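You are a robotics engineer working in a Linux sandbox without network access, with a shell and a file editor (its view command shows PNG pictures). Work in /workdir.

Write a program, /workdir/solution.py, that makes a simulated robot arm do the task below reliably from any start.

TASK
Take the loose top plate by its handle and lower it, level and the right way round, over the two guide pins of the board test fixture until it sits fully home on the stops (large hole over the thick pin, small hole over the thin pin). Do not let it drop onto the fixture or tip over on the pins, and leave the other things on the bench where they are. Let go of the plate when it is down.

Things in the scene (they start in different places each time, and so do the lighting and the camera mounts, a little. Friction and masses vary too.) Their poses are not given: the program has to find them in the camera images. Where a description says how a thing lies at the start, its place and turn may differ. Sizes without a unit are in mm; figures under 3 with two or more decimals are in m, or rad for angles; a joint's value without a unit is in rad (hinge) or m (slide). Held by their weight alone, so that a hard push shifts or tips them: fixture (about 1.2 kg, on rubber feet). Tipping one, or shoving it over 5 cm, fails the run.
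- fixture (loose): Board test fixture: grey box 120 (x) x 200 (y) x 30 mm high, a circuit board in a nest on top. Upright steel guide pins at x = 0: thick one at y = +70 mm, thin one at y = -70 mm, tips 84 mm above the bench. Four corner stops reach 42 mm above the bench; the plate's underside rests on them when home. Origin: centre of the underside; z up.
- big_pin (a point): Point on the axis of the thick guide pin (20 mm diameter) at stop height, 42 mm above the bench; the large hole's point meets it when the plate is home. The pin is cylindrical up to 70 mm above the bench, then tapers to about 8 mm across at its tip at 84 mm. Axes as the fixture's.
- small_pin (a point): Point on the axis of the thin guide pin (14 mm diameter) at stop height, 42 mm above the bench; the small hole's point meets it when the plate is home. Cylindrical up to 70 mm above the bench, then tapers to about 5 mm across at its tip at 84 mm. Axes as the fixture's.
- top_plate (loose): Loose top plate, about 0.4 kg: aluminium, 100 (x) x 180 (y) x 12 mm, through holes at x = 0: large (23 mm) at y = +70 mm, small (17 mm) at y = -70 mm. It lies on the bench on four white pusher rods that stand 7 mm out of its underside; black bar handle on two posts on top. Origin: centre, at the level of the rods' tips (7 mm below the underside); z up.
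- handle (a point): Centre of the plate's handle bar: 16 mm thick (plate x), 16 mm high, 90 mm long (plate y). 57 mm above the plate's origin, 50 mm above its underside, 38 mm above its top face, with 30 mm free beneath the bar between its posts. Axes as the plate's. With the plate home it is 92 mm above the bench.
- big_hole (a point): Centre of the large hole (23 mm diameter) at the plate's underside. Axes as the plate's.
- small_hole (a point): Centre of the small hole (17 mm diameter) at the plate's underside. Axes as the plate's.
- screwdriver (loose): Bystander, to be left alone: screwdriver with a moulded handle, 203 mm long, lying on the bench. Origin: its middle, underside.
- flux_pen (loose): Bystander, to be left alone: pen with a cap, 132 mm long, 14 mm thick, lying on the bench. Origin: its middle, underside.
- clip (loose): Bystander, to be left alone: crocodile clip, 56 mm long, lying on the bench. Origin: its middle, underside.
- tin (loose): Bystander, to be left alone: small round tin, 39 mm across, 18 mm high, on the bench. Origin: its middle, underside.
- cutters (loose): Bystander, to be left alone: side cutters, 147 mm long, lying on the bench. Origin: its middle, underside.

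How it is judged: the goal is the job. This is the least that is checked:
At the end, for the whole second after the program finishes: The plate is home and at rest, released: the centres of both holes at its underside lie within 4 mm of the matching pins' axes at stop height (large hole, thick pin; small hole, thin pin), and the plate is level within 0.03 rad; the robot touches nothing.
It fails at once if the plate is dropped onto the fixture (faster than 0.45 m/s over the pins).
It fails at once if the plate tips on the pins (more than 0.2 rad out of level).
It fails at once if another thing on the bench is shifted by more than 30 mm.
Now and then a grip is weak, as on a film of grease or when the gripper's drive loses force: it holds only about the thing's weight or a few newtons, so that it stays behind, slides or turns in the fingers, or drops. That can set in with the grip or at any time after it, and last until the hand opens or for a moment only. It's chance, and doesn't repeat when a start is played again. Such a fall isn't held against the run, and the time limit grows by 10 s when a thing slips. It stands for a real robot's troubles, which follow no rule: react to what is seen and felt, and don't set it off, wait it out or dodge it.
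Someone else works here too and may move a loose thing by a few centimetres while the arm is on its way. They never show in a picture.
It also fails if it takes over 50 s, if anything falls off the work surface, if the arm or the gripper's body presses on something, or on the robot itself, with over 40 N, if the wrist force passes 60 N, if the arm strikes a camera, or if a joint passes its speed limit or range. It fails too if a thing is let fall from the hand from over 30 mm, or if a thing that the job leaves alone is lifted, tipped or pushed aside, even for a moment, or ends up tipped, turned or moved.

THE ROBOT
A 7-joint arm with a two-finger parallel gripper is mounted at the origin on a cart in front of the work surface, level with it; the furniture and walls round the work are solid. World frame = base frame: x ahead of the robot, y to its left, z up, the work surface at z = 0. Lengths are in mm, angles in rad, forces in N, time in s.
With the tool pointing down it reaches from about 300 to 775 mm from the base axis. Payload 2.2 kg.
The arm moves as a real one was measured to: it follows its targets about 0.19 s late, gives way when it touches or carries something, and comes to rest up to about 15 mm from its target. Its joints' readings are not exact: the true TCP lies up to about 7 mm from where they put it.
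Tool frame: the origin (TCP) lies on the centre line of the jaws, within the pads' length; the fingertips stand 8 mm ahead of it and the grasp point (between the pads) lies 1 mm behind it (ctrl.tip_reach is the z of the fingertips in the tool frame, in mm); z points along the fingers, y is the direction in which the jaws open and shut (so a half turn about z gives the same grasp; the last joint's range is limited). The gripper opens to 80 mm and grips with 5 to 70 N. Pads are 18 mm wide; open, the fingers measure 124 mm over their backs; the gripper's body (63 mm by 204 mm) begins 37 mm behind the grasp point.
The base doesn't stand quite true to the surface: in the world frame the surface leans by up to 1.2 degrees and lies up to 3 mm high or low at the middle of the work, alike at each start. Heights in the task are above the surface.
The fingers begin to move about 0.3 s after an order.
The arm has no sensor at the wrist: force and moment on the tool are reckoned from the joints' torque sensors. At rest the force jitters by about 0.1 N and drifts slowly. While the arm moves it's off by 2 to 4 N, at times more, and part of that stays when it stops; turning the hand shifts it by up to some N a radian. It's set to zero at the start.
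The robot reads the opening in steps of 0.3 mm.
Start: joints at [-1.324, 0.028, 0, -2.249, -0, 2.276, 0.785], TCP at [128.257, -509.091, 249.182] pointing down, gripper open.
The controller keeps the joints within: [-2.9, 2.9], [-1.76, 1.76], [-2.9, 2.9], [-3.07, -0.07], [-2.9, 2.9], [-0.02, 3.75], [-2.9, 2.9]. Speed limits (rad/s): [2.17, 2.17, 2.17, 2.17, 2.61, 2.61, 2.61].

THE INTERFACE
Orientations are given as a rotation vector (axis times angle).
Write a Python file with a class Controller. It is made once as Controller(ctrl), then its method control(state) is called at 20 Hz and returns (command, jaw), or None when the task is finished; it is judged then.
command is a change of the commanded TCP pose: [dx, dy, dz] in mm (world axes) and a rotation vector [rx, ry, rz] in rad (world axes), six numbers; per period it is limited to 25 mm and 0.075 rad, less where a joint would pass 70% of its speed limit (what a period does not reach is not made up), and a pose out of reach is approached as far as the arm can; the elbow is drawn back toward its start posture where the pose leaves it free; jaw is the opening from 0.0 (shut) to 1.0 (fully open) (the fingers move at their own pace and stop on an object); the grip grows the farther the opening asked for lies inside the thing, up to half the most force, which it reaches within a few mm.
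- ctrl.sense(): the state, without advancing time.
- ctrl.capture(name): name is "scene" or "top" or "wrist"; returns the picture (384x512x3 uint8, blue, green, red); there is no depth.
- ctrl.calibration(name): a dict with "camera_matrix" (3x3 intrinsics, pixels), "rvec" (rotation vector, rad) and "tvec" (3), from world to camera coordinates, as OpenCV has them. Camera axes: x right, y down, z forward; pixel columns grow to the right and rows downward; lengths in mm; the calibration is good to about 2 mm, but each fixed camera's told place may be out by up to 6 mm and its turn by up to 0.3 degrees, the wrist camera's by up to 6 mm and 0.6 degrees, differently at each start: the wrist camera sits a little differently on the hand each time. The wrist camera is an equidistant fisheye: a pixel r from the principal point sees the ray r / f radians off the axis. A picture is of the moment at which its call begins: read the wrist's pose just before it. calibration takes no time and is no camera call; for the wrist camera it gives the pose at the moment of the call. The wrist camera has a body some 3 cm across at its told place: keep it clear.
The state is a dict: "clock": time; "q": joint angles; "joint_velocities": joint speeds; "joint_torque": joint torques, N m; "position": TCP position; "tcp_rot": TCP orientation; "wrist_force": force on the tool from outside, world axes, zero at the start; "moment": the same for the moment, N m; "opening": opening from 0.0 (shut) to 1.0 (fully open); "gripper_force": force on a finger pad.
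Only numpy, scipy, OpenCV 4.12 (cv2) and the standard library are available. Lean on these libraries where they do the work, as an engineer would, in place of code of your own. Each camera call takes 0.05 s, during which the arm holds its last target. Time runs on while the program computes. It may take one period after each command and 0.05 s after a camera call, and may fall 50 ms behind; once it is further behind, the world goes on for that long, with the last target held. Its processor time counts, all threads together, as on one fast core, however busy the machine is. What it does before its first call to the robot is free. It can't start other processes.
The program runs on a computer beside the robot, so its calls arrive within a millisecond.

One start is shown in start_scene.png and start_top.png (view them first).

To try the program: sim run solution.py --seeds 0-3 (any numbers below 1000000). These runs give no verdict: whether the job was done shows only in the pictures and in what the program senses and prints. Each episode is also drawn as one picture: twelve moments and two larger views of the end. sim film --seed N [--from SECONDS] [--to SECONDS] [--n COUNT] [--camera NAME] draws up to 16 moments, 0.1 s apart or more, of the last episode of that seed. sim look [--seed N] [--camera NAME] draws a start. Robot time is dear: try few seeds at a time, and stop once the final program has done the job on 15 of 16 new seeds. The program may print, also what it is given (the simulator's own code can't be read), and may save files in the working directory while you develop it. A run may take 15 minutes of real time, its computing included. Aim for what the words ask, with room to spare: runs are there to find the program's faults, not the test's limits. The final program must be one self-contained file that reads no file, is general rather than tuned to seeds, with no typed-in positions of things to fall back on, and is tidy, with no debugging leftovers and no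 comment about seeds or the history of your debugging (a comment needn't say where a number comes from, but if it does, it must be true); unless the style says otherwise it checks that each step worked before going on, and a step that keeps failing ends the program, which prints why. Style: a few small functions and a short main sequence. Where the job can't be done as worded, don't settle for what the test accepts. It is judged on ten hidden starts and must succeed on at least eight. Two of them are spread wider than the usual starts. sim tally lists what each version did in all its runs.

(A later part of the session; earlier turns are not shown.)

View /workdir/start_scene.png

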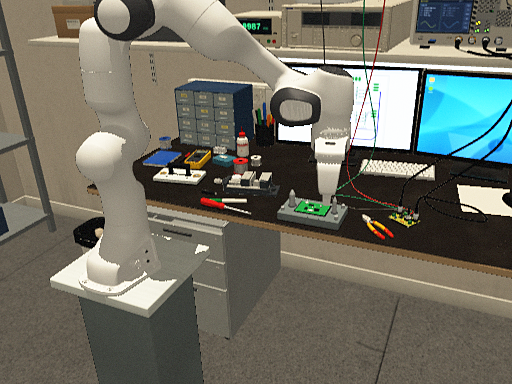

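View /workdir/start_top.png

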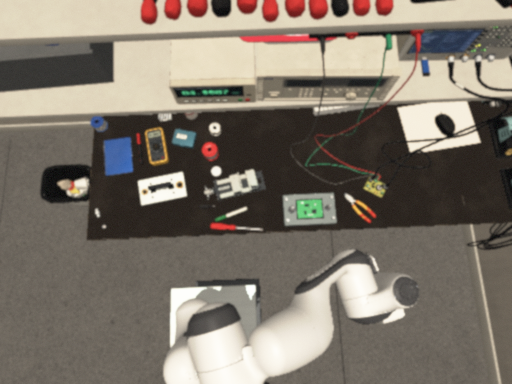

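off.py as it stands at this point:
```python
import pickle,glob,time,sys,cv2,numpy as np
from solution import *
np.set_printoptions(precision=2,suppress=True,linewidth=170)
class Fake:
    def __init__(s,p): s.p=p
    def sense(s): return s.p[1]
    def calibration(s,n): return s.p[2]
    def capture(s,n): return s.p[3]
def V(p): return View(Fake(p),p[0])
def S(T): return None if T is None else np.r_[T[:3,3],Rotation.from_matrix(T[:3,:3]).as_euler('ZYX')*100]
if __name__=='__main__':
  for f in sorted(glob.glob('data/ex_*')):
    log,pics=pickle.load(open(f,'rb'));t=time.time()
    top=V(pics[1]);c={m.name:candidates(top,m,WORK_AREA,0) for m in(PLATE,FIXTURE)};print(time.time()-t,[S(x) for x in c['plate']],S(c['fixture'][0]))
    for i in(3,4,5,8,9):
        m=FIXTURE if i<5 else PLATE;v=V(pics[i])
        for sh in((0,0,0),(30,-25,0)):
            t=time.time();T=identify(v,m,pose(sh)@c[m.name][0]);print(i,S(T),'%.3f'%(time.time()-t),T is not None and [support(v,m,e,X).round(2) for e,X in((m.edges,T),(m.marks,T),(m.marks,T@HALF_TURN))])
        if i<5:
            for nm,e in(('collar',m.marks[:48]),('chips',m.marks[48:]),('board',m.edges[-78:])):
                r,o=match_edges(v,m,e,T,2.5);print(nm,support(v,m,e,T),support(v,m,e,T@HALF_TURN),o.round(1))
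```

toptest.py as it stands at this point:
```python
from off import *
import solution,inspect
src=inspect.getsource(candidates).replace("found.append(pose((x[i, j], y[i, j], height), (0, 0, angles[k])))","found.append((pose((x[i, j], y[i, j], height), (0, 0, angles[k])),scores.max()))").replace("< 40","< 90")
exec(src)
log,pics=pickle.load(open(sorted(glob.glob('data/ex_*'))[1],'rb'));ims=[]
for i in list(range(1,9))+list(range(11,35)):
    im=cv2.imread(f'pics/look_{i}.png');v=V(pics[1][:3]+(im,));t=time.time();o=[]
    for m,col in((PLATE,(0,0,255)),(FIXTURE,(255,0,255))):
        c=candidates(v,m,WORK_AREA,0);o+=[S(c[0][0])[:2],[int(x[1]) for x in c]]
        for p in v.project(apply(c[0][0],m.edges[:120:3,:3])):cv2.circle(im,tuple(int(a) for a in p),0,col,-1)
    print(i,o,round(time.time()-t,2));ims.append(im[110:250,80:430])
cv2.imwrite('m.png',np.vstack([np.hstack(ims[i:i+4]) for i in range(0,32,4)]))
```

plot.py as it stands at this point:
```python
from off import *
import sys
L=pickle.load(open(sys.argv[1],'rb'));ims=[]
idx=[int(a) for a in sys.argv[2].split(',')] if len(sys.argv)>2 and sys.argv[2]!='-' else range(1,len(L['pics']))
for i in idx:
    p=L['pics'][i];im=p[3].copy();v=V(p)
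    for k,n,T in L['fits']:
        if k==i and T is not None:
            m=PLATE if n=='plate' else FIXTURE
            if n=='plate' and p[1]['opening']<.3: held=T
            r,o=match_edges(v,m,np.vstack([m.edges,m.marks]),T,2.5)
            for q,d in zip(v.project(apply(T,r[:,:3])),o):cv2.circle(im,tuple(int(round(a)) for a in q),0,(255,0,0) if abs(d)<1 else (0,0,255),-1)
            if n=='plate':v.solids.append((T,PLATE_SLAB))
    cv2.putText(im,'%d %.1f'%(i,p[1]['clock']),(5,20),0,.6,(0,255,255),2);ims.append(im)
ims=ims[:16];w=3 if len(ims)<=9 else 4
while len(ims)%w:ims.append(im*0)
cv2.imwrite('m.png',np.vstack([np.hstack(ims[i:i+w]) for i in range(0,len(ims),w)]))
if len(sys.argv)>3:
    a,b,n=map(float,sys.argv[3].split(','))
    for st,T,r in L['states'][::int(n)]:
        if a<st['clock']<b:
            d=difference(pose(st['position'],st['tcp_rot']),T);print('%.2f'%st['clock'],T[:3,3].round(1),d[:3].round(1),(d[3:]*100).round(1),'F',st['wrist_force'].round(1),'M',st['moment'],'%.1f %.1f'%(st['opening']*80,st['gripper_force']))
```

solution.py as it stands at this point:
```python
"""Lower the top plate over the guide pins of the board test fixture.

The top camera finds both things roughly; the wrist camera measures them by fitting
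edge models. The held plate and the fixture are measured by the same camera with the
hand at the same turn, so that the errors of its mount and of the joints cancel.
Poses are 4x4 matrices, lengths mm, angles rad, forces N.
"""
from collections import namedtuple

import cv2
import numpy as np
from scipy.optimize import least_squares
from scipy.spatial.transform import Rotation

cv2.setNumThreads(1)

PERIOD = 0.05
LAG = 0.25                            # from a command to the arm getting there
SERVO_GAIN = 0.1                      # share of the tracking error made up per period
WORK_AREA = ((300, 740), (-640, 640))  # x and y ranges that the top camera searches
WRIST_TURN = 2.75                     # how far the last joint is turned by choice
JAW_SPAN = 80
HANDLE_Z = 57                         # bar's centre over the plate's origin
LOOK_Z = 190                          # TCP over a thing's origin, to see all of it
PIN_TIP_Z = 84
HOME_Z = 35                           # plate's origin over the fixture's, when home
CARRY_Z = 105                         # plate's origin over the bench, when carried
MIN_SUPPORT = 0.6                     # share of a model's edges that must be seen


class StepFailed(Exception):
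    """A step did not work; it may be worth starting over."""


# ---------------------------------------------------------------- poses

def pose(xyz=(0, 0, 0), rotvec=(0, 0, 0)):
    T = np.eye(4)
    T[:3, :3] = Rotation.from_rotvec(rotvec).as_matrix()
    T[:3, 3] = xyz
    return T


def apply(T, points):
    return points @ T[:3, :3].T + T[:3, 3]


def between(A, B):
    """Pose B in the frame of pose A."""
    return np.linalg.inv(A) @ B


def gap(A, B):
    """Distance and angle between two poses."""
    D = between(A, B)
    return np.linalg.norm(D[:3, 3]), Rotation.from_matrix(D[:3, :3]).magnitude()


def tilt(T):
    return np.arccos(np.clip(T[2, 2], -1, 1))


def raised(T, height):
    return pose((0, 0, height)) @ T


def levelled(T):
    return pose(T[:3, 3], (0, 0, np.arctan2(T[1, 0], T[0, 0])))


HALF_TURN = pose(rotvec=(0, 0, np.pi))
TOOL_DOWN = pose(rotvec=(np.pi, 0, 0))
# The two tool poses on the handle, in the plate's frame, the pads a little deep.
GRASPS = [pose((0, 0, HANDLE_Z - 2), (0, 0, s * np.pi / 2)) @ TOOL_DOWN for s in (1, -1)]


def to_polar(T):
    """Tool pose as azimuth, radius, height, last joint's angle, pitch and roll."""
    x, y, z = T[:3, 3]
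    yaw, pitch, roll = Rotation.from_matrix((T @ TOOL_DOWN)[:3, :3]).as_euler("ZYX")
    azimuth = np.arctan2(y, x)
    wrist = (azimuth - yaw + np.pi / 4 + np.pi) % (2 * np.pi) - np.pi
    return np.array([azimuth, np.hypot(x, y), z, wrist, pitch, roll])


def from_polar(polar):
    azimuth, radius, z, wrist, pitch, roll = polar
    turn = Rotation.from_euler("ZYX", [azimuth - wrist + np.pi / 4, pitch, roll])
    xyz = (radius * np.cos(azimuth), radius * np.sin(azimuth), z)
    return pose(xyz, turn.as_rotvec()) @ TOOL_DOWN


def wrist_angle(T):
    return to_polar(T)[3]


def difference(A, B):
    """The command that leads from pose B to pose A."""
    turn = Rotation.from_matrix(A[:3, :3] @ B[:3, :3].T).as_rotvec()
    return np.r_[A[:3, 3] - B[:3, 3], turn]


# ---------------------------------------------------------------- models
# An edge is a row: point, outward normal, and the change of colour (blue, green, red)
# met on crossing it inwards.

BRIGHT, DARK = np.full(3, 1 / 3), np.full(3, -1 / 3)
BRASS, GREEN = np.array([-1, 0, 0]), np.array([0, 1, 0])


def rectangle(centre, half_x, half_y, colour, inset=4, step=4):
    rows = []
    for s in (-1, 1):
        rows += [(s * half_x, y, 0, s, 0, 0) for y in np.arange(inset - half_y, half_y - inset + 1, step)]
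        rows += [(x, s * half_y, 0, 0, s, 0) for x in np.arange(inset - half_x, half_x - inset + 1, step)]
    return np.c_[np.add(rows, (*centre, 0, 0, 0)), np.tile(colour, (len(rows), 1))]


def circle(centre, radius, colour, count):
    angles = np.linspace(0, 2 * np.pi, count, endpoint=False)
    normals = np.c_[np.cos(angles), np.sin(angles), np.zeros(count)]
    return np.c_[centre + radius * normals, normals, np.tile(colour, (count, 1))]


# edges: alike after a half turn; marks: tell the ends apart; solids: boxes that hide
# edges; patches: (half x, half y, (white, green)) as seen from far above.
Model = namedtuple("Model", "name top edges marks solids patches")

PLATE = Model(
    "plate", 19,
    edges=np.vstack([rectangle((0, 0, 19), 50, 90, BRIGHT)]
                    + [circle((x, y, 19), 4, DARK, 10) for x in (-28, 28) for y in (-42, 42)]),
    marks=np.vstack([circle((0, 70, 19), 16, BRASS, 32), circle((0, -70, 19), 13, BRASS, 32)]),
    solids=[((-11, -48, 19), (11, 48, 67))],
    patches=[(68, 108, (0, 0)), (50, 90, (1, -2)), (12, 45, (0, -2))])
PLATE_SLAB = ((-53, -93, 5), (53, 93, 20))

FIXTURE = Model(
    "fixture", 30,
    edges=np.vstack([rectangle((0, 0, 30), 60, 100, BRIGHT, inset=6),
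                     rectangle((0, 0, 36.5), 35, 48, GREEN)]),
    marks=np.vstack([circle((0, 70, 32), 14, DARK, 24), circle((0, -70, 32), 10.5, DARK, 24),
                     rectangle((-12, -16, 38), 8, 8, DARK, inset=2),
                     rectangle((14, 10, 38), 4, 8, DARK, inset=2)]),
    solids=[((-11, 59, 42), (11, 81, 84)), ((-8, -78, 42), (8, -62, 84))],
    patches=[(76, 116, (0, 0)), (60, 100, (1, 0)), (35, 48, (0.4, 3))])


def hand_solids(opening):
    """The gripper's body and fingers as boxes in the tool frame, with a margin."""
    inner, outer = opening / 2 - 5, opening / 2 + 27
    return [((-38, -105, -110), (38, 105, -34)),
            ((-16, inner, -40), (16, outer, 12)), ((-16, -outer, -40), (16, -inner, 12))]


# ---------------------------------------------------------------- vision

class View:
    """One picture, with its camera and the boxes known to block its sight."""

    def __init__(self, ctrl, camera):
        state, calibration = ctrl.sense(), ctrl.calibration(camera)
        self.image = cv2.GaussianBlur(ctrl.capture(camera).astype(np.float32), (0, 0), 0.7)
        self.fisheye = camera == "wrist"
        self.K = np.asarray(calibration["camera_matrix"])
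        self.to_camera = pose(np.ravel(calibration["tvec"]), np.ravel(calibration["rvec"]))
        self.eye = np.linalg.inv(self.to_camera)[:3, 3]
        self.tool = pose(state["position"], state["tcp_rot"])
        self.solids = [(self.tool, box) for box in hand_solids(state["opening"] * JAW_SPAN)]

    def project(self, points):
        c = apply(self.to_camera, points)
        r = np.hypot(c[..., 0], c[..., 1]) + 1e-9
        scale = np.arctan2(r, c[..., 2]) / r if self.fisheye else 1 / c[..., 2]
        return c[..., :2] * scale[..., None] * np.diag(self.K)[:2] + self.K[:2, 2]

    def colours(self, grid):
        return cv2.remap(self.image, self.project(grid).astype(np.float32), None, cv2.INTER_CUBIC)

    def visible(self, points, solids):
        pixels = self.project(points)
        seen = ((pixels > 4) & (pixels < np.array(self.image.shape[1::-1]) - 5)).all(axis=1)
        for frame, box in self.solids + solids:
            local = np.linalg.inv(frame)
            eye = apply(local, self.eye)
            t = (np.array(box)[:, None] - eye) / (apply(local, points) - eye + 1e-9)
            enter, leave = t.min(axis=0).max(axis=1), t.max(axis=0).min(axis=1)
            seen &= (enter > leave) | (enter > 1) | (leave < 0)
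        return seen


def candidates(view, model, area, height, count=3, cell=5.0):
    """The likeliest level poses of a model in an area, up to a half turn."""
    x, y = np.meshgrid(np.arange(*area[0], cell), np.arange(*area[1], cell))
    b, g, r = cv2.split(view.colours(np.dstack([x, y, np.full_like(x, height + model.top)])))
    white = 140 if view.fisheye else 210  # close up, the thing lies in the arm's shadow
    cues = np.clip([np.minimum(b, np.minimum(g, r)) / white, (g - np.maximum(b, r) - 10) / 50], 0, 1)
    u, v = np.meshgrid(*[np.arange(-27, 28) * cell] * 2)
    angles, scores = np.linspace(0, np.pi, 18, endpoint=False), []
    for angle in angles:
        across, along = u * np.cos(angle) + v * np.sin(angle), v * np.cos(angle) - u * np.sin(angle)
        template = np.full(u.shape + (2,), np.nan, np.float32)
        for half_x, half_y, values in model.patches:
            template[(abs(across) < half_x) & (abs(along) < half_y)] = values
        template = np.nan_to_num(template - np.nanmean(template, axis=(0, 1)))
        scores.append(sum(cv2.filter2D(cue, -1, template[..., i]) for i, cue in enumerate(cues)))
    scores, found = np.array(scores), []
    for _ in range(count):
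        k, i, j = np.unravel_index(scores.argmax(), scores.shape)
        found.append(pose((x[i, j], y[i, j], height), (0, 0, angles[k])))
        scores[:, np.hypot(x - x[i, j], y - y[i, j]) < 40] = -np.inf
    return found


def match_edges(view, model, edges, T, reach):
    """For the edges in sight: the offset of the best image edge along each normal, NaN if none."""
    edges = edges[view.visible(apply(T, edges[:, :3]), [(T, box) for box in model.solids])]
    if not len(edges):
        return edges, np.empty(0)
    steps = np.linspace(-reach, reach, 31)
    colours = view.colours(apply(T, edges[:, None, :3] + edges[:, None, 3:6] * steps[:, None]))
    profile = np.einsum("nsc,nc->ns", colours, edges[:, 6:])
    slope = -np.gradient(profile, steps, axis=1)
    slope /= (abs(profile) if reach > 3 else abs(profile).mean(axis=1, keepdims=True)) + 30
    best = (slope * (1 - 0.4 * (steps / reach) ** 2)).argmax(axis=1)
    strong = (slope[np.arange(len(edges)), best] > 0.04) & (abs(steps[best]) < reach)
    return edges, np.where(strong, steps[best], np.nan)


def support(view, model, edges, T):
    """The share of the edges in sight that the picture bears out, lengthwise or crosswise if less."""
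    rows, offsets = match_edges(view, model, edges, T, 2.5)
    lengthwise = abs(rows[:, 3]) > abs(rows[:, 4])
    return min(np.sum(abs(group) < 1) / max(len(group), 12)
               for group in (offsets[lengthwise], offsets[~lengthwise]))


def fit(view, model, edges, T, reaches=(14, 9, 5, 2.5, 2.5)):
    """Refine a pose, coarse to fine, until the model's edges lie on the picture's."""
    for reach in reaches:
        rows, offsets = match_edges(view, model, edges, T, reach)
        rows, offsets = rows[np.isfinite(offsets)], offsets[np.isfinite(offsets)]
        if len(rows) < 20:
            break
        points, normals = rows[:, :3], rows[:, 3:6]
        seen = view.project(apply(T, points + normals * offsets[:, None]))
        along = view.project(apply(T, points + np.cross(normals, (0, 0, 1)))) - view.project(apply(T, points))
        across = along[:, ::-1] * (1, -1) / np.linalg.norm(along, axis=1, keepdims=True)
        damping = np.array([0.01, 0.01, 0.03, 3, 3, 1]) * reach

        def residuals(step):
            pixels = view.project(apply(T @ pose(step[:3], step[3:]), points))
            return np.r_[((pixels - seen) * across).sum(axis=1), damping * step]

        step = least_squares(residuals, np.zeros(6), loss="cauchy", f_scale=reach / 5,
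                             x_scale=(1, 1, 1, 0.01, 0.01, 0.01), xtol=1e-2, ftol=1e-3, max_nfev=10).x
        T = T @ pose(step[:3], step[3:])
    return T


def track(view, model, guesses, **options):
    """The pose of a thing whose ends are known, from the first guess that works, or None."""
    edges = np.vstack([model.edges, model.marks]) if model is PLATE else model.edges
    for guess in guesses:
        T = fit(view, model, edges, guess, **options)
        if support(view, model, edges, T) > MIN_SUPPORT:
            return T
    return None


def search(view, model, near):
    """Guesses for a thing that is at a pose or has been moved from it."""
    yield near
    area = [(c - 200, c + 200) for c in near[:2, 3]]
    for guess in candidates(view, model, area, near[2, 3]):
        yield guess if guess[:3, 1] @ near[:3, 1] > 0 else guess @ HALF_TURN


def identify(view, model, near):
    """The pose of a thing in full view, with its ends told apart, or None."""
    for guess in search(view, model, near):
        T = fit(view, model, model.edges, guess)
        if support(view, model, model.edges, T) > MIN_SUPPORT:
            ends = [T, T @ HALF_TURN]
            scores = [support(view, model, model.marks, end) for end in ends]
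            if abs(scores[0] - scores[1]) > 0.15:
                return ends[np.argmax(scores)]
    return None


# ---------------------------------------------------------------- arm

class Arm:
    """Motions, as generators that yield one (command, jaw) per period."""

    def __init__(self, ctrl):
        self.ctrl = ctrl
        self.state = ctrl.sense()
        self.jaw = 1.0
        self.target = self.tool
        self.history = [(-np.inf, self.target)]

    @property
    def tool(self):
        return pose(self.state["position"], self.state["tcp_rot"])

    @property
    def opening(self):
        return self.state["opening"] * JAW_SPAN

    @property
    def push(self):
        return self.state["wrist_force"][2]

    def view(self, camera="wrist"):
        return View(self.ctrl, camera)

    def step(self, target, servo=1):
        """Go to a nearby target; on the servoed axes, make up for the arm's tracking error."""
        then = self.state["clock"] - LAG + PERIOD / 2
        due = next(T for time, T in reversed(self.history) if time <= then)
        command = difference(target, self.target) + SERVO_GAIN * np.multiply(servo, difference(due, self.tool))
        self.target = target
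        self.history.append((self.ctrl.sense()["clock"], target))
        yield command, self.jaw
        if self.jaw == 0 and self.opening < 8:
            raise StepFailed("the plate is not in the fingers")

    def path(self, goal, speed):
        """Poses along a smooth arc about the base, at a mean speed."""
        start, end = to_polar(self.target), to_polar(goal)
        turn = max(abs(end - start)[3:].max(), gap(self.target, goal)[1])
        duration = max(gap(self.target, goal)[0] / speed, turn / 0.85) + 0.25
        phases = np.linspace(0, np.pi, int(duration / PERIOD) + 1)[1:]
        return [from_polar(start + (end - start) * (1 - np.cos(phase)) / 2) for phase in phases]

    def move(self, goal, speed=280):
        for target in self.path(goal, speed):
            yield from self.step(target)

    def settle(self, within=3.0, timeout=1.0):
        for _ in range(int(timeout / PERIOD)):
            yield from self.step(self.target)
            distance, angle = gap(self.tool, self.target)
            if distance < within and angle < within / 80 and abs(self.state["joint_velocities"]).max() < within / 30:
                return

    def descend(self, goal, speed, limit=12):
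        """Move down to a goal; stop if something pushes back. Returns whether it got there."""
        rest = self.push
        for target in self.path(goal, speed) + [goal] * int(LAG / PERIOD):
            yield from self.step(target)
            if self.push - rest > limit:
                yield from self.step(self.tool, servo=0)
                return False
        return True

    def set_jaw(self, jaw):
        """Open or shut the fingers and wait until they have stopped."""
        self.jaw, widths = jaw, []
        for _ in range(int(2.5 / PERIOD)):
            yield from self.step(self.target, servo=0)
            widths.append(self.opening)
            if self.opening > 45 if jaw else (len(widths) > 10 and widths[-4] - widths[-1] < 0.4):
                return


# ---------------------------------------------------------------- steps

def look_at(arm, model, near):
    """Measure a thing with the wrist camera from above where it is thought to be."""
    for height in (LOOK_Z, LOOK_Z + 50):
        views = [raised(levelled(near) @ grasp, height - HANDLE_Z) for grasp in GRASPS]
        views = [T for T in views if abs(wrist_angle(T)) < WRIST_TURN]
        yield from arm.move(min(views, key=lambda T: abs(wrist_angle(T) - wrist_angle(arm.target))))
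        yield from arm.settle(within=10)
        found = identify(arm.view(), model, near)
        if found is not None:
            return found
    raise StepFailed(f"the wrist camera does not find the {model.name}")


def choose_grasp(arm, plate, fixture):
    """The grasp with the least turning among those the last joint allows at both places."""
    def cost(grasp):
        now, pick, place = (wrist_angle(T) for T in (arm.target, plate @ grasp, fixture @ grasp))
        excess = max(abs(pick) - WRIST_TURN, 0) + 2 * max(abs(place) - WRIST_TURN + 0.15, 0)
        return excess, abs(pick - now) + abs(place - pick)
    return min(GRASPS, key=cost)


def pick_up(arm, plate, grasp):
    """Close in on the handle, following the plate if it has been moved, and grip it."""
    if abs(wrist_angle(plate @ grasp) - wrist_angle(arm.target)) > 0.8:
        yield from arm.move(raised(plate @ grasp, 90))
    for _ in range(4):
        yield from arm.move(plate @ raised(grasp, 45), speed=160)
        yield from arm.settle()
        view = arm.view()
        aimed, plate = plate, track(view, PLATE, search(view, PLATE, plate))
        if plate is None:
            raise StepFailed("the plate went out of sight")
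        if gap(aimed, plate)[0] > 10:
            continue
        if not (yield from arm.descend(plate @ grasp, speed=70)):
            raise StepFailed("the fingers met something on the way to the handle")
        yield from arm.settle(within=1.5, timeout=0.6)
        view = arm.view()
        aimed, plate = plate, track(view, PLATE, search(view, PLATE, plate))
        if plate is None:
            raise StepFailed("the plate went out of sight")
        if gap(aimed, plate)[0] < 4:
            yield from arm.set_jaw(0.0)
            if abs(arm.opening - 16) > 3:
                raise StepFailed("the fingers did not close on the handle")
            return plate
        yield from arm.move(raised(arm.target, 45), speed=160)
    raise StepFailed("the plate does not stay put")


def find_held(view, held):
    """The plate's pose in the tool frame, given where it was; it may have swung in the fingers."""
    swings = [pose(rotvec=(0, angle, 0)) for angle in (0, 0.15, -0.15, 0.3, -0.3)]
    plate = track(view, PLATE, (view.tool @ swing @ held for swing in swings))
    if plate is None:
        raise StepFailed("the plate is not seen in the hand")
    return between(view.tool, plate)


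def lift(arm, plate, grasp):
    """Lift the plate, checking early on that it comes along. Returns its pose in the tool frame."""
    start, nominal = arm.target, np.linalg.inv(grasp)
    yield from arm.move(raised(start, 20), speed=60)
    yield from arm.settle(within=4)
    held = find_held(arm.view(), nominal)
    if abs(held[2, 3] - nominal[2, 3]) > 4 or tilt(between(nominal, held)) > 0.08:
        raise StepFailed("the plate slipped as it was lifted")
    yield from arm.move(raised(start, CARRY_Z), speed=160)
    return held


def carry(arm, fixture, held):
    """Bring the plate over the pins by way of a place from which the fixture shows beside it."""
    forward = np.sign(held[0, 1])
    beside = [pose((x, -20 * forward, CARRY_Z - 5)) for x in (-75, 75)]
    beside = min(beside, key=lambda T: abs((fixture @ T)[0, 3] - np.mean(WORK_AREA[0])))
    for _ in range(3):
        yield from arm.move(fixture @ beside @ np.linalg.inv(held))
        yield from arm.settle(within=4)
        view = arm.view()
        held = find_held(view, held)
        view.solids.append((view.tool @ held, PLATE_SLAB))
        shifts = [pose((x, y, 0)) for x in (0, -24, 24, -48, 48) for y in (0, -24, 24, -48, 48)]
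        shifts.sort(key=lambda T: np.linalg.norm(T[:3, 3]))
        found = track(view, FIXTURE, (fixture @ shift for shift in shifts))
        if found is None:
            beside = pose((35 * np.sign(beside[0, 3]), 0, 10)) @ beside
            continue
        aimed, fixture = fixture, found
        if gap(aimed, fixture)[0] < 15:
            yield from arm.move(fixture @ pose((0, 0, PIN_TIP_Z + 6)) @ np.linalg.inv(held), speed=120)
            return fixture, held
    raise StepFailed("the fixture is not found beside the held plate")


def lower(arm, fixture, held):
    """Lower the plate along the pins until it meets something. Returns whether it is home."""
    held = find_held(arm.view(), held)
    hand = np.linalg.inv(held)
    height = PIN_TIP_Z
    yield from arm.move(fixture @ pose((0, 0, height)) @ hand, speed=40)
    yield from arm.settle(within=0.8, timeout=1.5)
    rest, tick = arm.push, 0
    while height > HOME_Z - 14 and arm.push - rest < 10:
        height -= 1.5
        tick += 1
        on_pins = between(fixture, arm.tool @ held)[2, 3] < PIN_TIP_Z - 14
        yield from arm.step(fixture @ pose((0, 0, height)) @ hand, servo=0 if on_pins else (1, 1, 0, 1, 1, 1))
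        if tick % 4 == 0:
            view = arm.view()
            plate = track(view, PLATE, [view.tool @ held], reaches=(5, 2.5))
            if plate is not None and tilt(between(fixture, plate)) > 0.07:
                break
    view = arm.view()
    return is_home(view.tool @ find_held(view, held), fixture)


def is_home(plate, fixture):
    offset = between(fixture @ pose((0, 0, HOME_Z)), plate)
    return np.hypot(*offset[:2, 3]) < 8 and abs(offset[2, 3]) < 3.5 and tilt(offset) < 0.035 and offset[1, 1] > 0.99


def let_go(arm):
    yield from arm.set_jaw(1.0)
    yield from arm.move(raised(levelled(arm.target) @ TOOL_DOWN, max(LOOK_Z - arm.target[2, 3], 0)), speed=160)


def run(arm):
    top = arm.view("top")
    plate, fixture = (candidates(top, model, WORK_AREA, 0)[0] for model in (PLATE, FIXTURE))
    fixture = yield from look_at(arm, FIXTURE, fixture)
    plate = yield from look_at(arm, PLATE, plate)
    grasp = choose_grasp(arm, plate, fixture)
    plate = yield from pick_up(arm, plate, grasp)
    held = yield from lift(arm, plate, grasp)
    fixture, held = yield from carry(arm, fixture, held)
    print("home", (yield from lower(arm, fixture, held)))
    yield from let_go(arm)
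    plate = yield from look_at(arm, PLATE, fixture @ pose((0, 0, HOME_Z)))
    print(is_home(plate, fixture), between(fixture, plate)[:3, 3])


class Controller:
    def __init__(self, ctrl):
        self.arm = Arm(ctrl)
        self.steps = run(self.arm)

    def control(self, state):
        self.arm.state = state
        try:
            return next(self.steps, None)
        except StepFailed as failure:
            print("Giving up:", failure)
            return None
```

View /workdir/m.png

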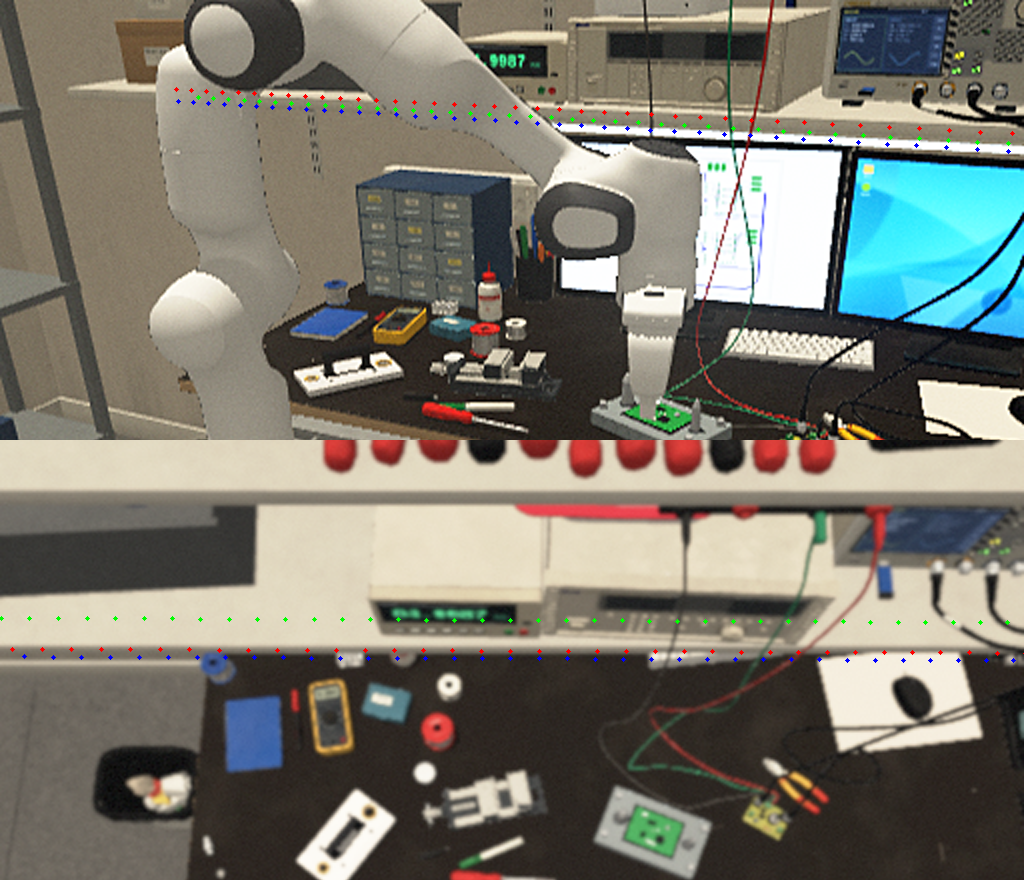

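```bash
cd /workdir; python3 - <<'E'
s=open('solution.py').read()
def rep(a,b):
    global s
    assert s.count(a)==1,a
    s=s.replace(a,b)
def section(a,b,new):
    global s
    i=s.index(a);j=s.index(b,i) if b else len(s)
    s=s[:i]+new+s[j:]
section('PERIOD = ','class StepFailed','''PERIOD = 0.05
LAG = 0.25                             # from a command to the arm getting there
WORK_AREA = ((280, 720), (-640, 640))  # x and y ranges that the top camera searches
SHELF_CLEAR_X = 550                    # beyond this, a raised wrist nears the shelf
WRIST_TURN = 2.75                      # how far the last joint is turned by choice
JAW_SPAN = 80
BAR_WIDTH = 16
HANDLE_Z = 57                          # bar's centre over the plate's origin
LOOK_Z = 190                           # TCP height from which a whole thing is seen
PIN_TIP_Z = 84
HOME_Z = 35                            # plate's origin over the fixture's, when home
CARRY_Z = 105                          # plate's origin over the bench, when carried
ATTEMPTS = 4


''')
rep("T[:3, :3] = Rotation.from_rotvec(rotvec).as_matrix()","T[:3, :3] = cv2.Rodrigues(np.array(rotvec, float))[0]")
rep('''def levelled(T):
    return pose(T[:3, 3], (0, 0, np.arctan2(T[1, 0], T[0, 0])))
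''','''def on_bench(T):
    """A thing's pose, made level and brought down to the work surface."""
    return pose((T[0, 3], T[1, 3], 0), (0, 0, np.arctan2(T[1, 0], T[0, 0])))
''')
section('# edges: alike','def hand_solids','''# top: height of the top face; outline, inner: the edges that are fitted; marks: edges
# that tell the ends apart; solids: boxes that hide edges; patches: nested rectangles
# (half x, half y, (white, green)) as the thing looks from far above.
Model = namedtuple("Model", "name top outline inner marks solids patches")

RINGS = np.vstack([circle((0, 70, 19), 16, BRASS, 32), circle((0, -70, 19), 13, BRASS, 32)])
PLATE = Model(
    "plate", 19,
    outline=rectangle((0, 0, 19), 50, 90, BRIGHT),
    inner=np.vstack([RINGS] + [circle((x, y, 19), 4, DARK, 12) for x in (-28, 28) for y in (-42, 42)]),
    marks=RINGS,
    solids=[((-11, -48, 19), (11, 48, 67))],
    patches=[(68, 108, (0, 0)), (50, 90, (1, -2)), (12, 45, (0, -2))])
PLATE_SLAB = ((-53, -93, 5), (53, 93, 20))

# The box's edge is rounded, so its outline lies a little below and inside the top face.
# The marks are the collars of the two pins and the two largest chips on the board.
FIXTURE = Model(
    "fixture", 30,
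    outline=rectangle((0, 0, 28), 59.6, 99.6, BRIGHT, inset=6),
    inner=rectangle((0, 0, 33.8), 35, 48, GREEN, step=3),
    marks=np.vstack([circle((0, 70, 30), 14, DARK, 24), circle((0, -70, 30), 10.5, DARK, 24),
                     rectangle((-12, -16, 35.5), 8.2, 8.2, DARK, inset=2),
                     rectangle((14, 10, 35.5), 4.2, 8.2, DARK, inset=2)]),
    solids=[((-11, 59, 42), (11, 81, 84)), ((-8, -78, 42), (8, -62, 84))],
    patches=[(76, 116, (0, 0)), (60, 100, (1, 0)), (35, 48, (0.4, 3))])


''')
rep("def fit(view, model, edges, T, reaches=(14, 9, 5, 2.5, 2.5)):","def fit(view, model, edges, T, reaches):")
section('def track(','# ---------------------------------------------------------------- arm','''def refinements(view, model, edges, guess):
    """Ever bolder fits from a guess."""
    fine = (2.5, 2.5)
    yield fit(view, model, edges, guess, fine)
    rough = fit(view, model, edges, guess, (16, 10, 5))
    yield fit(view, model, edges, rough, fine)
    # Another outline close behind this one can capture a wide search; the inner edges undo that.
    for start in (guess, rough):
        yield fit(view, model, edges, fit(view, model, model.inner, start, (6, 4, 2.5)), fine)


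def track(view, model, guesses):
    """The pose of a thing, from the first guess that leads to a good fit, or None."""
    edges = np.vstack([model.outline, model.inner])
    for guess in guesses:
        for T in refinements(view, model, edges, guess):
            if support(view, model, model.inner, T) > 0.7 and support(view, model, edges, T) > 0.55:
                return fit(view, model, edges, T, (2,))
    return None


def search(view, model, near):
    """Guesses for a thing that is at a pose, has been moved from it, or lies on something."""
    yield near
    area = [(c - 220, c + 220) for c in near[:2, 3]]
    for height in (0, 30, 60):
        for guess in candidates(view, model, area, height, count=2):
            yield guess if guess[:3, 1] @ near[:3, 1] > 0 else guess @ HALF_TURN


def identify(view, model, near):
    """The pose of a thing in full view, with its ends told apart, or None."""
    for guess in search(view, model, near):
        rough = fit(view, model, model.outline, guess, (24, 14, 8, 4))
        T = track(view, model, (rough, rough @ HALF_TURN))
        if T is not None:
            lead = support(view, model, model.marks, T) - support(view, model, model.marks, T @ HALF_TURN)
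            if abs(lead) > 0.2:
                return T if lead > 0 else T @ HALF_TURN
    return None


''')
section('class Arm:',None,'''class Arm:
    """Motions, as generators that yield one (command, jaw) per period."""

    def __init__(self, ctrl):
        self.ctrl = ctrl
        self.state = ctrl.sense()
        self.jaw = 1.0
        self.parked = self.target = self.tool
        self.history = [(-np.inf, self.target)]

    @property
    def tool(self):
        return pose(self.state["position"], self.state["tcp_rot"])

    @property
    def opening(self):
        return self.state["opening"] * JAW_SPAN

    @property
    def holding(self):
        return self.jaw == 0 and self.opening > BAR_WIDTH / 2

    @property
    def push(self):
        return self.state["wrist_force"][2]

    def view(self, camera="wrist"):
        return View(self.ctrl, camera)

    def step(self, target, gain):
        """Go to a nearby target, making up a share (gain, per axis) of the tracking error."""
        then = self.state["clock"] - LAG + PERIOD / 2
        due = next(T for time, T in reversed(self.history) if time <= then)
        command = difference(target, self.target) + np.multiply(gain, difference(due, self.tool))
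        self.target = target
        self.history.append((self.ctrl.sense()["clock"], target))
        yield command, self.jaw
        if self.jaw == 0 and not self.holding:
            raise StepFailed("the plate is not in the fingers")

    def path(self, goal, speed):
        """Poses on a smooth way round the base that goes no farther ahead than its ends."""
        start, end = to_polar(self.target), to_polar(goal)
        distance, angle = gap(self.target, goal)
        duration = max(distance / speed, max(angle, abs(end[3] - start[3])) / 0.85) + 0.25
        phases = np.linspace(0, np.pi, int(duration / PERIOD) + 1)[1:]
        poses = np.array([from_polar(start + (end - start) * (1 - np.cos(phase)) / 2) for phase in phases])
        poses[:, 0, 3] = np.minimum(poses[:, 0, 3], max(self.target[0, 3], goal[0, 3]))
        return list(poses)

    def move(self, goal, speed=280):
        for target in self.path(goal, speed):
            yield from self.step(target, 0.05)

    def settle(self, within, timeout=1.0):
        """Work off the error that friction leaves at the end of a move."""
        for tick in range(int(timeout / PERIOD)):
            yield from self.step(self.target, 0.15 if tick * PERIOD > LAG else 0.05)
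            distance, angle = gap(self.tool, self.target)
            if max(distance, 80 * angle, 30 * abs(self.state["joint_velocities"]).max()) < within:
                return

    def descend(self, goal, speed):
        """Move down to a goal; stop if something pushes back. Returns whether it got there."""
        rest = self.push
        for target in self.path(goal, speed) + [goal] * int(LAG / PERIOD):
            yield from self.step(target, 0.1)
            if self.push - rest > 12:
                yield from self.step(self.tool, 0)
                return False
        return True

    def shut(self):
        self.jaw, widths = 0.0, []
        while len(widths) < 12 or (widths[-4] - widths[-1] > 0.4 and len(widths) < 50):
            yield from self.step(self.target, 0)
            widths.append(self.opening)

    def open(self):
        self.jaw = 1.0
        for _ in range(50):
            yield from self.step(self.target, 0)
            if self.opening > 45:
                return
        raise StepFailed("the fingers do not open")


# ---------------------------------------------------------------- steps

def look_at(arm, model, near):
    """Measure a thing from above where it is thought to be. Returns its pose or None."""
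    poses = [raised(on_bench(near) @ grasp, LOOK_Z - HANDLE_Z) for grasp in GRASPS]
    goal = min((T for T in poses if abs(wrist_angle(T)) < WRIST_TURN),
               key=lambda T: abs(wrist_angle(T) - wrist_angle(arm.target)))
    goal[0, 3] = min(goal[0, 3], SHELF_CLEAR_X)
    yield from arm.move(goal)
    yield from arm.settle(within=10)
    return identify(arm.view(), model, near)


def locate(arm, model, near):
    """Find a thing near a pose or, failing that, wherever the top camera suggests."""
    found = yield from look_at(arm, model, near)
    if found is not None:
        return found
    yield from arm.move(arm.parked)
    for near in candidates(arm.view("top"), model, WORK_AREA, 0):
        found = yield from look_at(arm, model, near)
        if found is not None:
            return found
    raise StepFailed(f"the {model.name} is not to be found")


def choose_grasp(arm, plate, fixture):
    """The grasp with the least turning among those that suit the last joint at both places."""
    def cost(grasp):
        now, pick, place = (wrist_angle(T) for T in (arm.target, plate @ grasp, fixture @ grasp))
        excess = max(abs(pick) - WRIST_TURN, abs(place) + 0.15 - WRIST_TURN, 0)
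        return excess, abs(pick - now) + abs(place - pick)
    return min(GRASPS, key=cost)


def follow(arm, plate):
    """Measure the plate again. Returns its pose and how far its handle is from where it was."""
    view = arm.view()
    found = track(view, PLATE, search(view, PLATE, plate))
    if found is None:
        raise StepFailed("the plate went out of sight")
    return found, gap(found @ GRASPS[0], plate @ GRASPS[0])[0]


def pick_up(arm, plate, grasp):
    """Close in on the handle, following it if it is moved, and grip it. Returns the plate's pose."""
    if abs(wrist_angle(plate @ grasp) - wrist_angle(arm.target)) > 0.8:
        yield from arm.move(plate @ raised(grasp, 90))
    for _ in range(ATTEMPTS):
        yield from arm.move(plate @ raised(grasp, 45), speed=160)
        yield from arm.settle(within=4)
        plate, shift = follow(arm, plate)
        if shift > 15:
            continue
        if not (yield from arm.descend(plate @ grasp, speed=70)):
            raise StepFailed("the fingers met something on the way to the handle")
        yield from arm.settle(within=1.5, timeout=0.6)
        plate, shift = follow(arm, plate)
        if shift < 4:
            yield from arm.shut()
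            if abs(arm.opening - BAR_WIDTH) > 3:
                raise StepFailed("the fingers did not close on the handle")
            return plate
        yield from arm.move(raised(arm.target, 45), speed=160)
    raise StepFailed("the plate does not stay put")


def find_held(view, held):
    """The plate's pose in the tool frame, given where it was; it may have slid or swung."""
    slips = [pose((0, 0, z), (0, swing, 0)) for swing in (0, 0.2, -0.2) for z in (0, 8)]
    plate = track(view, PLATE, (view.tool @ slip @ held for slip in slips))
    if plate is None:
        raise StepFailed("the plate is not seen in the hand")
    return between(view.tool, plate)


def check_grip(held, grasp, slide, swing):
    """Fail if the plate has slid or swung in the fingers by more than given."""
    slip = held @ grasp
    if slip[2, 3] > slide or tilt(slip) > swing:
        raise StepFailed("the plate has slipped in the fingers")


def rise(arm):
    """Straight up to carrying height."""
    yield from arm.move(raised(arm.target, max(CARRY_Z + HANDLE_Z + 3 - arm.target[2, 3], 0)), speed=130)


def lift(arm, grasp):
    """Lift the plate, checking early on that it comes along. Returns its pose in the tool frame."""
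    yield from arm.move(raised(arm.target, 22), speed=60)
    yield from arm.settle(within=5)
    held = find_held(arm.view(), np.linalg.inv(grasp))
    check_grip(held, grasp, slide=3.5, swing=0.07)
    yield from rise(arm)
    return held


def sight_fixture(arm, fixture, held, grasp):
    """Carry the plate to where the fixture shows beside it, and measure both in one picture."""
    side = min((-1, 1), key=lambda s: abs(apply(fixture, np.array([s, 0, 0]))[0] - np.mean(WORK_AREA[0])))
    back = -20 * np.sign(held[0, 1])
    shifts = [pose((x, y, 0)) for x in (0, -30, 30) for y in (0, -30, 30)]
    aside = 80
    for _ in range(ATTEMPTS):
        yield from arm.move(fixture @ pose((side * aside, back, CARRY_Z)) @ np.linalg.inv(held))
        yield from arm.settle(within=5)
        view = arm.view()
        held = find_held(view, held)
        check_grip(held, grasp, slide=8, swing=0.25)
        view.solids.append((view.tool @ held, PLATE_SLAB))
        found = track(view, FIXTURE, (fixture @ shift for shift in shifts))
        if found is None:
            side, aside = (side, 120) if aside == 80 else (-side, 80)
            continue
        shift, fixture = gap(fixture, found)[0], found
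        if shift < 20:
            return fixture, held
    raise StepFailed("the fixture is not found beside the held plate")


def lower(arm, fixture, held):
    """Lower the plate along the pins until it meets something or moves in the fingers."""
    hand, height = np.linalg.inv(held), PIN_TIP_Z + 4
    yield from arm.move(fixture @ pose((0, 0, height + 6)) @ hand, speed=120)
    yield from arm.move(fixture @ pose((0, 0, height)) @ hand, speed=60)
    yield from arm.settle(within=1.2, timeout=1.5)
    rest, now_held = arm.push, held
    for tick, height in enumerate(np.arange(height, HOME_Z - 18, -1.5)):
        if tick % 4 == 0:
            now_held = find_held(arm.view(), now_held)
            slide, swing = gap(np.linalg.inv(now_held), hand)
            if slide > 3 or swing > 0.06:
                break
        # Once the pins guide the plate, the arm is left to give way to them.
        guided = between(fixture, arm.tool @ held)[2, 3] < PIN_TIP_Z - 14
        yield from arm.step(fixture @ pose((0, 0, height)) @ hand, 0 if guided else (0.1, 0.1, 0, 0.1, 0.1, 0.1))
        if arm.push - rest > 8:
            break
    yield from arm.step(arm.target, 0)
    return find_held(arm.view(), now_held)


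def is_home(plate, fixture):
    """Level at this height, anywhere near the middle, the plate can only be on both pins."""
    offset = between(fixture @ pose((0, 0, HOME_Z)), plate)
    return (np.hypot(*offset[:2, 3]) < 15 and abs(offset[2, 3]) < 5
            and tilt(offset) < 0.05 and offset[1, 1] > 0.99)


def let_go(arm):
    """Open the fingers and draw them back clear of the handle."""
    yield from arm.open()
    yield from arm.move(raised(arm.target, 55), speed=130)
    yield from arm.settle(within=6)


def recover(arm, plate, grasp):
    """Free the hand, putting the plate back if it is still held. Returns where to look for it."""
    if arm.holding:
        try:
            if gap(arm.target, plate @ grasp)[0] > 35:
                yield from rise(arm)
                yield from arm.move(raised(plate @ grasp, arm.target[2, 3] - HANDLE_Z - plate[2, 3]))
            yield from arm.descend(raised(plate @ grasp, -4), speed=70)
        except StepFailed as failure:
            print("While putting the plate back:", failure)
    near = on_bench(arm.tool @ np.linalg.inv(grasp))
    yield from let_go(arm)
    return near


def run(arm):
    top = arm.view("top")
    near = candidates(top, PLATE, WORK_AREA, 0)[0]
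    fixture = yield from locate(arm, FIXTURE, candidates(top, FIXTURE, WORK_AREA, 0)[0])
    for _ in range(ATTEMPTS):
        plate = yield from locate(arm, PLATE, near)
        if is_home(plate, fixture):
            return
        grasp = choose_grasp(arm, plate, fixture)
        try:
            plate = yield from pick_up(arm, plate, grasp)
            held = yield from lift(arm, grasp)
            for _ in range(ATTEMPTS):
                fixture, held = yield from sight_fixture(arm, fixture, held, grasp)
                held = yield from lower(arm, fixture, held)
                if is_home(arm.tool @ held, fixture):
                    break
                print("The plate stopped short of home; lifting it to aim again.")
                yield from rise(arm)
            else:
                raise StepFailed("the plate does not go down the pins")
            seated = arm.tool @ held
            yield from let_go(arm)
            if is_home(follow(arm, seated)[0], fixture):
                return
            raise StepFailed("the plate is not home after letting go")
        except StepFailed as failure:
            print("Starting over:", failure)
            near = yield from recover(arm, plate, grasp)
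    raise StepFailed("too many failed attempts")


class Controller:
    def __init__(self, ctrl):
        self.arm = Arm(ctrl)
        self.steps = run(self.arm)

    def control(self, state):
        self.arm.state = state
        try:
            return next(self.steps)
        except StopIteration:
            print("The plate is home.")
        except StepFailed as failure:
            print("Giving up:", failure)
        return None
''')
open('solution.py','w').write(s)
E
sed -i 's/m.edges,m.marks/m.outline,m.inner/' plot.py
cat > replay.py <<'E'
from off import *
def sup(v,m,T): return None if T is None else np.array([support(v,m,e,T) for e in (m.inner,np.vstack([m.outline,m.inner]),m.marks)])
for f in sys.argv[1:]:
    L=pickle.load(open(f,'rb'));last={}
    for k,n,T in L['fits']:
        v=V(L['pics'][k]);m=PLATE if n=='plate' else FIXTURE;t=time.time()
        if L['pics'][k][1]['opening']>.5 and v.tool[2,3]>170:
            X=identify(v,m,on_bench(pose((6,-5,0))@last.get(n,T)))
        elif n=='plate' and L['pics'][k][1]['opening']<.3:
            X=v.tool@find_held(v,held);held=between(v.tool,X)
        elif n=='plate': X=track(v,m,[last[n]]);held=between(v.tool,X)
        else:
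            v.solids.append((last['plate'],PLATE_SLAB));X=track(v,m,[last[n]])
        print(k,n,'%.2f'%(time.time()-t),S(X),sup(v,m,X),S(between(v.tool,X)@TOOL_DOWN) if X is not None else None)
        if X is not None:last[n]=X
E
python3 replay.py data/run_*
```

```text
1 fixture 0.25 [517.78 251.18  -2.95  34.15   1.64  -1.78] [1.  1.  0.9] [ -8.51   3.18 191.52 156.38  -1.57  -2.01]
2 plate 0.21 [ 403.29 -334.26    7.42  281.35   -0.21    2.31] [1. 1. 1.] [ -23.36    3.92  181.4  -158.4     0.2     2.5 ]
3 plate 0.08 [ 403.94 -333.74    6.91  281.62    1.07    2.04] [0.96 0.98 0.94] [  -0.35    1.36   97.85 -157.39   -0.33   -0.2 ]
4 plate 0.08 [ 403.99 -333.32    6.61  281.57    0.25    2.22] [0.96 0.99 0.94] [   0.49   -1.79   54.4  -157.34    0.61    0.27]
5 plate 0.10 [ 403.3  -334.63   25.5   282.78    1.16    2.69] [0.89 0.94 0.81] [  -0.01   -3.27   54.57 -157.31    0.24    0.46]
6 plate 0.08 [584.36 293.8   92.24  34.28   1.63  -1.7 ] [0.89 0.95 0.81] [  -0.08   -3.12   54.36 -157.33    0.05    0.88]
6 fixture 0.17 [522.72 256.9   -3.09  34.29   0.38  -1.91] [1.   1.   0.42] [  11.64   65.69  151.2  -157.31    1.3     0.67]
7 plate 0.08 [535.09 268.37  80.97  33.63   3.41  -1.34] [0.93 0.92 0.88] [  -0.11   -2.99   53.92 -157.32   -0.33    1.14]
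8 plate 0.08 [523.02 259.08  76.33  33.77  -0.41  -1.49] [0.96 0.98 0.94] [  -0.09   -3.14   54.34 -157.28    0.48    0.89]
9 plate 0.07 [521.83 258.11  71.    33.95   0.37  -1.75] [1. 1. 1.] [  -0.08   -3.11   54.35 -157.33    0.36    0.85]
10 plate 0.07 [521.91 257.85  64.66  34.03   0.88  -1.81] [0.89 0.96 0.88] [  -0.01   -3.1    54.31 -157.34   -0.1     0.85]
11 plate 0.07 [522.29 257.66  58.77  34.02   1.14  -1.87] [0.96 0.98 0.94] [   0.11   -3.08   54.29 -157.32   -0.48    0.8 ]
12 plate 0.07 [522.36 257.66  52.9   33.97   0.9   -1.86] [0.93 0.94 0.88] [  -0.02   -3.14   54.32 -157.24   -0.27    0.82]
13 plate 0.07 [522.28 257.57  47.02  34.09   0.05  -1.69] [0.96 0.99 0.94] [  -0.09   -3.1    54.32 -157.33    0.59    0.99]
14 plate 0.07 [522.31 257.42  41.13  34.08   0.11  -1.71] [0.93 0.96 0.88] [  -0.05   -3.11   54.33 -157.3     0.52    0.99]
15 plate 0.08 [522.14 257.31  35.69  34.05   1.02  -1.68] [0.93 0.97 0.88] [  -0.11   -2.95   53.89 -157.28   -0.4     1.02]
16 plate 0.08 [522.91 257.52  32.61  34.11   0.47  -2.04] [0.96 0.96 0.94] [  -0.06   -2.83   54.34 -157.32   -0.03    0.65]
17 plate 0.07 [522.88 257.52  32.57  34.06   0.8   -1.76] [0.96 0.96 0.94] [  -0.07   -2.74   54.23 -157.27   -0.38    0.92]
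18 plate 0.07 [522.88 257.51  32.51  34.04   0.77  -1.79] [0.96 0.96 0.94] [  -0.06   -2.7    54.25 -157.25   -0.37    0.89]
19 plate 0.55 [524.4  257.26  34.22  33.9   -2.4   -2.42] [0.85 0.86 0.71] [  -1.46   -4.51  175.11 -156.74    2.39   -1.76]
20 plate 0.54 [524.56 257.08  33.63  33.63  -1.33  -2.39] [0.79 0.86 0.71] [   0.97   -1.25  227.73 -156.65    1.3    -2.37]
1 fixture 0.20 [ 470.71 -428.28    9.77  -40.35   -0.89   -2.28] [1.   1.   0.96] [  -2.23    3.87  176.69 -149.58    0.38   -2.31]
2 plate 0.19 [ 461.88  173.33    0.4  -223.34    0.14    0.72] [1. 1. 1.] [ -8.15  -4.29 188.81 152.72  -0.45  -0.2 ]
3 plate 0.11 [ 460.94  172.49   -0.55 -223.36   -1.1     1.19] [0.96 0.99 0.94] [ -2.1    2.76  98.46 157.46   0.7   -0.15]
4 plate 0.08 [ 460.53  172.15   -0.87 -223.26   -1.21    1.22] [0.93 0.97 0.94] [  0.1   -0.31  54.8  157.2    0.27  -0.12]
5 plate 0.12 [ 462.34  171.57   18.86 -222.77   -0.59    0.87] [0.96 0.99 0.94] [ -0.13   3.27  55.1  156.56   0.04  -0.47]
6 plate 0.07 [ 534.79 -471.36  106.92  -40.04   -0.97   -1.79] [1.   0.79 1.  ] [ -0.08   3.13  55.2  156.44   0.06  -0.45]
6 fixture 0.49 None None None
7 plate 0.07 [ 490.95 -441.04   94.51  -39.83    3.18   -1.17] [1. 1. 1.] [ -0.03   3.14  55.24 156.42  -0.18  -0.27]
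8 plate 0.07 [ 475.31 -431.56   89.6   -40.23    1.66   -2.88] [0.93 0.97 0.88] [ -0.04   3.14  55.22 156.43   0.03  -0.26]
9 plate 0.07 [ 474.86 -431.16   84.06  -40.22    2.37   -2.82] [1. 1. 1.] [ -0.05   3.14  55.19 156.42  -0.25  -0.33]
10 plate 0.07 [ 474.92 -431.19   77.54  -40.2     2.5    -2.83] [1.   0.99 1.  ] [ -0.05   3.12  55.19 156.41  -0.33  -0.35]
11 plate 0.07 [ 475.15 -431.25   71.54  -40.23    2.29   -2.25] [0.96 0.99 0.94] [  0.12   3.1   55.37 156.46  -0.19   0.26]
12 plate 0.07 [ 475.04 -431.46   65.66  -40.25    2.45   -2.21] [0.96 0.9  0.94] [  0.15   3.09  55.4  156.46  -0.36   0.32]
13 plate 0.07 [ 474.82 -431.78   60.01  -40.24    2.35   -3.01] [1.   0.67 1.  ] [ -0.05   3.1   55.12 156.45  -0.26  -0.47]
14 plate 0.07 [ 474.62 -431.92   54.13  -40.26    2.26   -3.07] [1.   0.85 1.  ] [ -0.09   3.12  55.09 156.47  -0.17  -0.53]
15 plate 0.09 [ 474.49 -432.01   48.51  -40.21    1.82   -3.08] [0.96 0.96 0.94] [ -0.08   3.25  54.78 156.43   0.28  -0.53]
16 plate 0.08 [ 475.17 -432.39   45.42  -40.26    1.61   -2.68] [0.89 0.96 0.88] [  0.22   3.29  54.95 156.42   0.28  -0.04]
17 plate 0.07 [ 475.54 -432.62   44.94  -40.34    1.73   -2.53] [0.89 0.96 0.81] [  0.3    3.3   55.18 156.47  -0.     0.16]
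18 plate 0.07 [ 475.68 -432.7    44.84  -40.44    1.34   -2.55] [0.93 0.96 0.88] [  0.33   3.3   55.17 156.54   0.32   0.16]
19 plate 0.64 [ 474.48 -433.48   45.64  -40.62   -0.26   -2.09] [0.88 0.79 0.75] [  2.85   4.52 176.27 156.9    0.69  -1.03]
```

```bash
cd /workdir; cat > dbg.py <<'E'
from off import *
rng=np.random.default_rng(0)
for f in sys.argv[1:]:
    L=pickle.load(open(f,'rb'))
    for k,n,T in L['fits']:
        if n=='plate':P=T
        elif k>1 and T is not None and L['pics'][k][1]['opening']<.3:
            v=V(L['pics'][k]);v.solids.append((P,PLATE_SLAB));T=track(v,FIXTURE,[T]);print(f,S(T))
            if T is None: continue
            for r in (5,10,15,20,30):
                o=''
                for a in np.arange(12)*np.pi/6:
                    X=track(v,FIXTURE,[T@pose((r*np.cos(a),r*np.sin(a),rng.normal()*1.5),rng.normal(size=3)*[.015,.015,.03])])
                    o+='.' if X is None else 'O' if gap(X,T)[0]<1.5 else 'X'
                print(r,o,end='  ')
            print()
E
python3 dbg.py data/run_*; python3 - <<'E'
from off import *
L=pickle.load(open('data/run_51536.pkl','rb'));F=[T for k,n,T in L['fits'] if n=='fixture'];P=[T for k,n,T in L['fits'] if k==6][0]
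v=V(L['pics'][6]);v.solids.append((P,PLATE_SLAB));m=FIXTURE;e=np.vstack([m.outline,m.inner])
for T in refinements(v,m,e,pose((0,0,3))@F[0]):print(S(T),support(v,m,m.inner,T),support(v,m,e,T),len(match_edges(v,m,m.inner,T,2.5)[0]))
print(match_edges(v,m,m.inner,T,2.5)[1])
E
```

```text
data/run_41514.pkl [522.78 256.94  -2.92  34.33   0.3   -1.96]
5 OOOOOOOOOOOO  10 OOOOOOOOOOOO  15 OOOOOO.OO..O  20 ............  30 ............  
data/run_51536.pkl None
[ 472.7  -432.67    9.19  -40.2     1.66   -2.97] 0.5 1.0 36
[ 473.18 -433.24    9.98  -40.11    1.72   -3.32] 0.5 1.0 36
[ 473.21 -433.26   10.05  -40.17    1.63   -3.21] 0.5 1.0 36
[ 473.16 -433.23    9.99  -40.08    1.8    -3.38] 0.5 1.0 36
[ 0.5   0.17  0.33  0.    0.17  0.    0.    0.33 -0.17  0.   -0.33  0.   -0.33  0.   -0.5  -0.17  0.17  0.    0.17 -0.17  0.33  0.   -0.33  0.17 -0.17  0.17  0.   -0.17
  0.17  0.    0.   -0.17  0.    0.17  0.    0.  ]
```

```bash
cd /workdir; python3 - <<'E'
s=open('solution.py').read()
def rep(a,b):
    global s
    assert s.count(a)==1,a
    s=s.replace(a,b)
rep('''    b, g, r = cv2.split(view.colours(np.dstack([x, y, np.full_like(x, height + model.top)])))
''','''    grid = np.dstack([x, y, np.full_like(x, height + model.top)])
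    b, g, r = cv2.split(view.colours(grid))
''')
rep('''    u, v = np.meshgrid(*''','''    cues[0] -= 0.4  # so that zero, for what is out of sight, favours neither light nor dark
    cues *= view.visible(grid.reshape(-1, 3), []).reshape(x.shape)
    u, v = np.meshgrid(*''')
rep("max(len(group), 12)","max(len(group), 6)")
rep("for height in (0, 30, 60):","for height in model.heights:")
rep('"name top outline','"name top heights outline')
rep('"plate", 19,','"plate", top=19, heights=(0, 30, 60),')
rep('"fixture", 30,','"fixture", top=30, heights=(0,),')
rep('''# top: height of the top face; outline, inner: the edges that are fitted; marks: edges
# that tell the ends apart; solids: boxes that hide edges; patches: nested rectangles
# (half x, half y, (white, green)) as the thing looks from far above.''','''# top: height of the top face; heights: levels above the bench at which to search;
# outline, inner: the edges that are fitted; marks: edges that tell the ends apart;
# solids: boxes that hide edges; patches: nested rectangles (half x, half y,
# (white, green)) as the thing looks from far above.''')
rep('''    shifts = [pose((x, y, 0)) for x in (0, -30, 30) for y in (0, -30, 30)]
    aside = 80
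''','''    aside = 88
''')
rep("(fixture @ shift for shift in shifts)","search(view, FIXTURE, fixture)")
rep("(side, 120) if aside == 80 else (-side, 80)","(side, 125) if aside < 125 else (-side, 88)")
open('solution.py','w').write(s)
E
sed -i 's/X=track(v,FIXTURE,\[\(.*\)\])$/X=track(v,FIXTURE,search(v,FIXTURE,\1))/; s/(5,10,15,20,30)/(10,25,50)/' dbg.py; time python3 dbg.py data/run_*; python3 toptest.py | awk '{print}' | cut -c1-70 | head -32
```

```text
data/run_41514.pkl [522.78 256.94  -2.92  34.33   0.3   -1.96]
10 OOOOOOOOOOOO  25 OOOOOOOOOOOO  50 OOOOOOOOOOOO  
data/run_51536.pkl [ 473.09 -433.18    9.9   -40.11    1.51   -3.26]
10 OOOOOOOOOOOO  25 OOOOOOOOOOOO  50 OOOOOOOOXOOO  

real	0m27.610s
user	0m28.058s
sys	0m0.241s
Traceback (most recent call last):
  File "/workdir/toptest.py", line 10, in <module>
    for p in v.project(apply(c[0][0],m.edges[:120:3,:3])):cv2.circle(im,tuple(int(a) for a in p),0,col,-1)
                                     ^^^^^^^
AttributeError: 'Model' object has no attribute 'edges'
```

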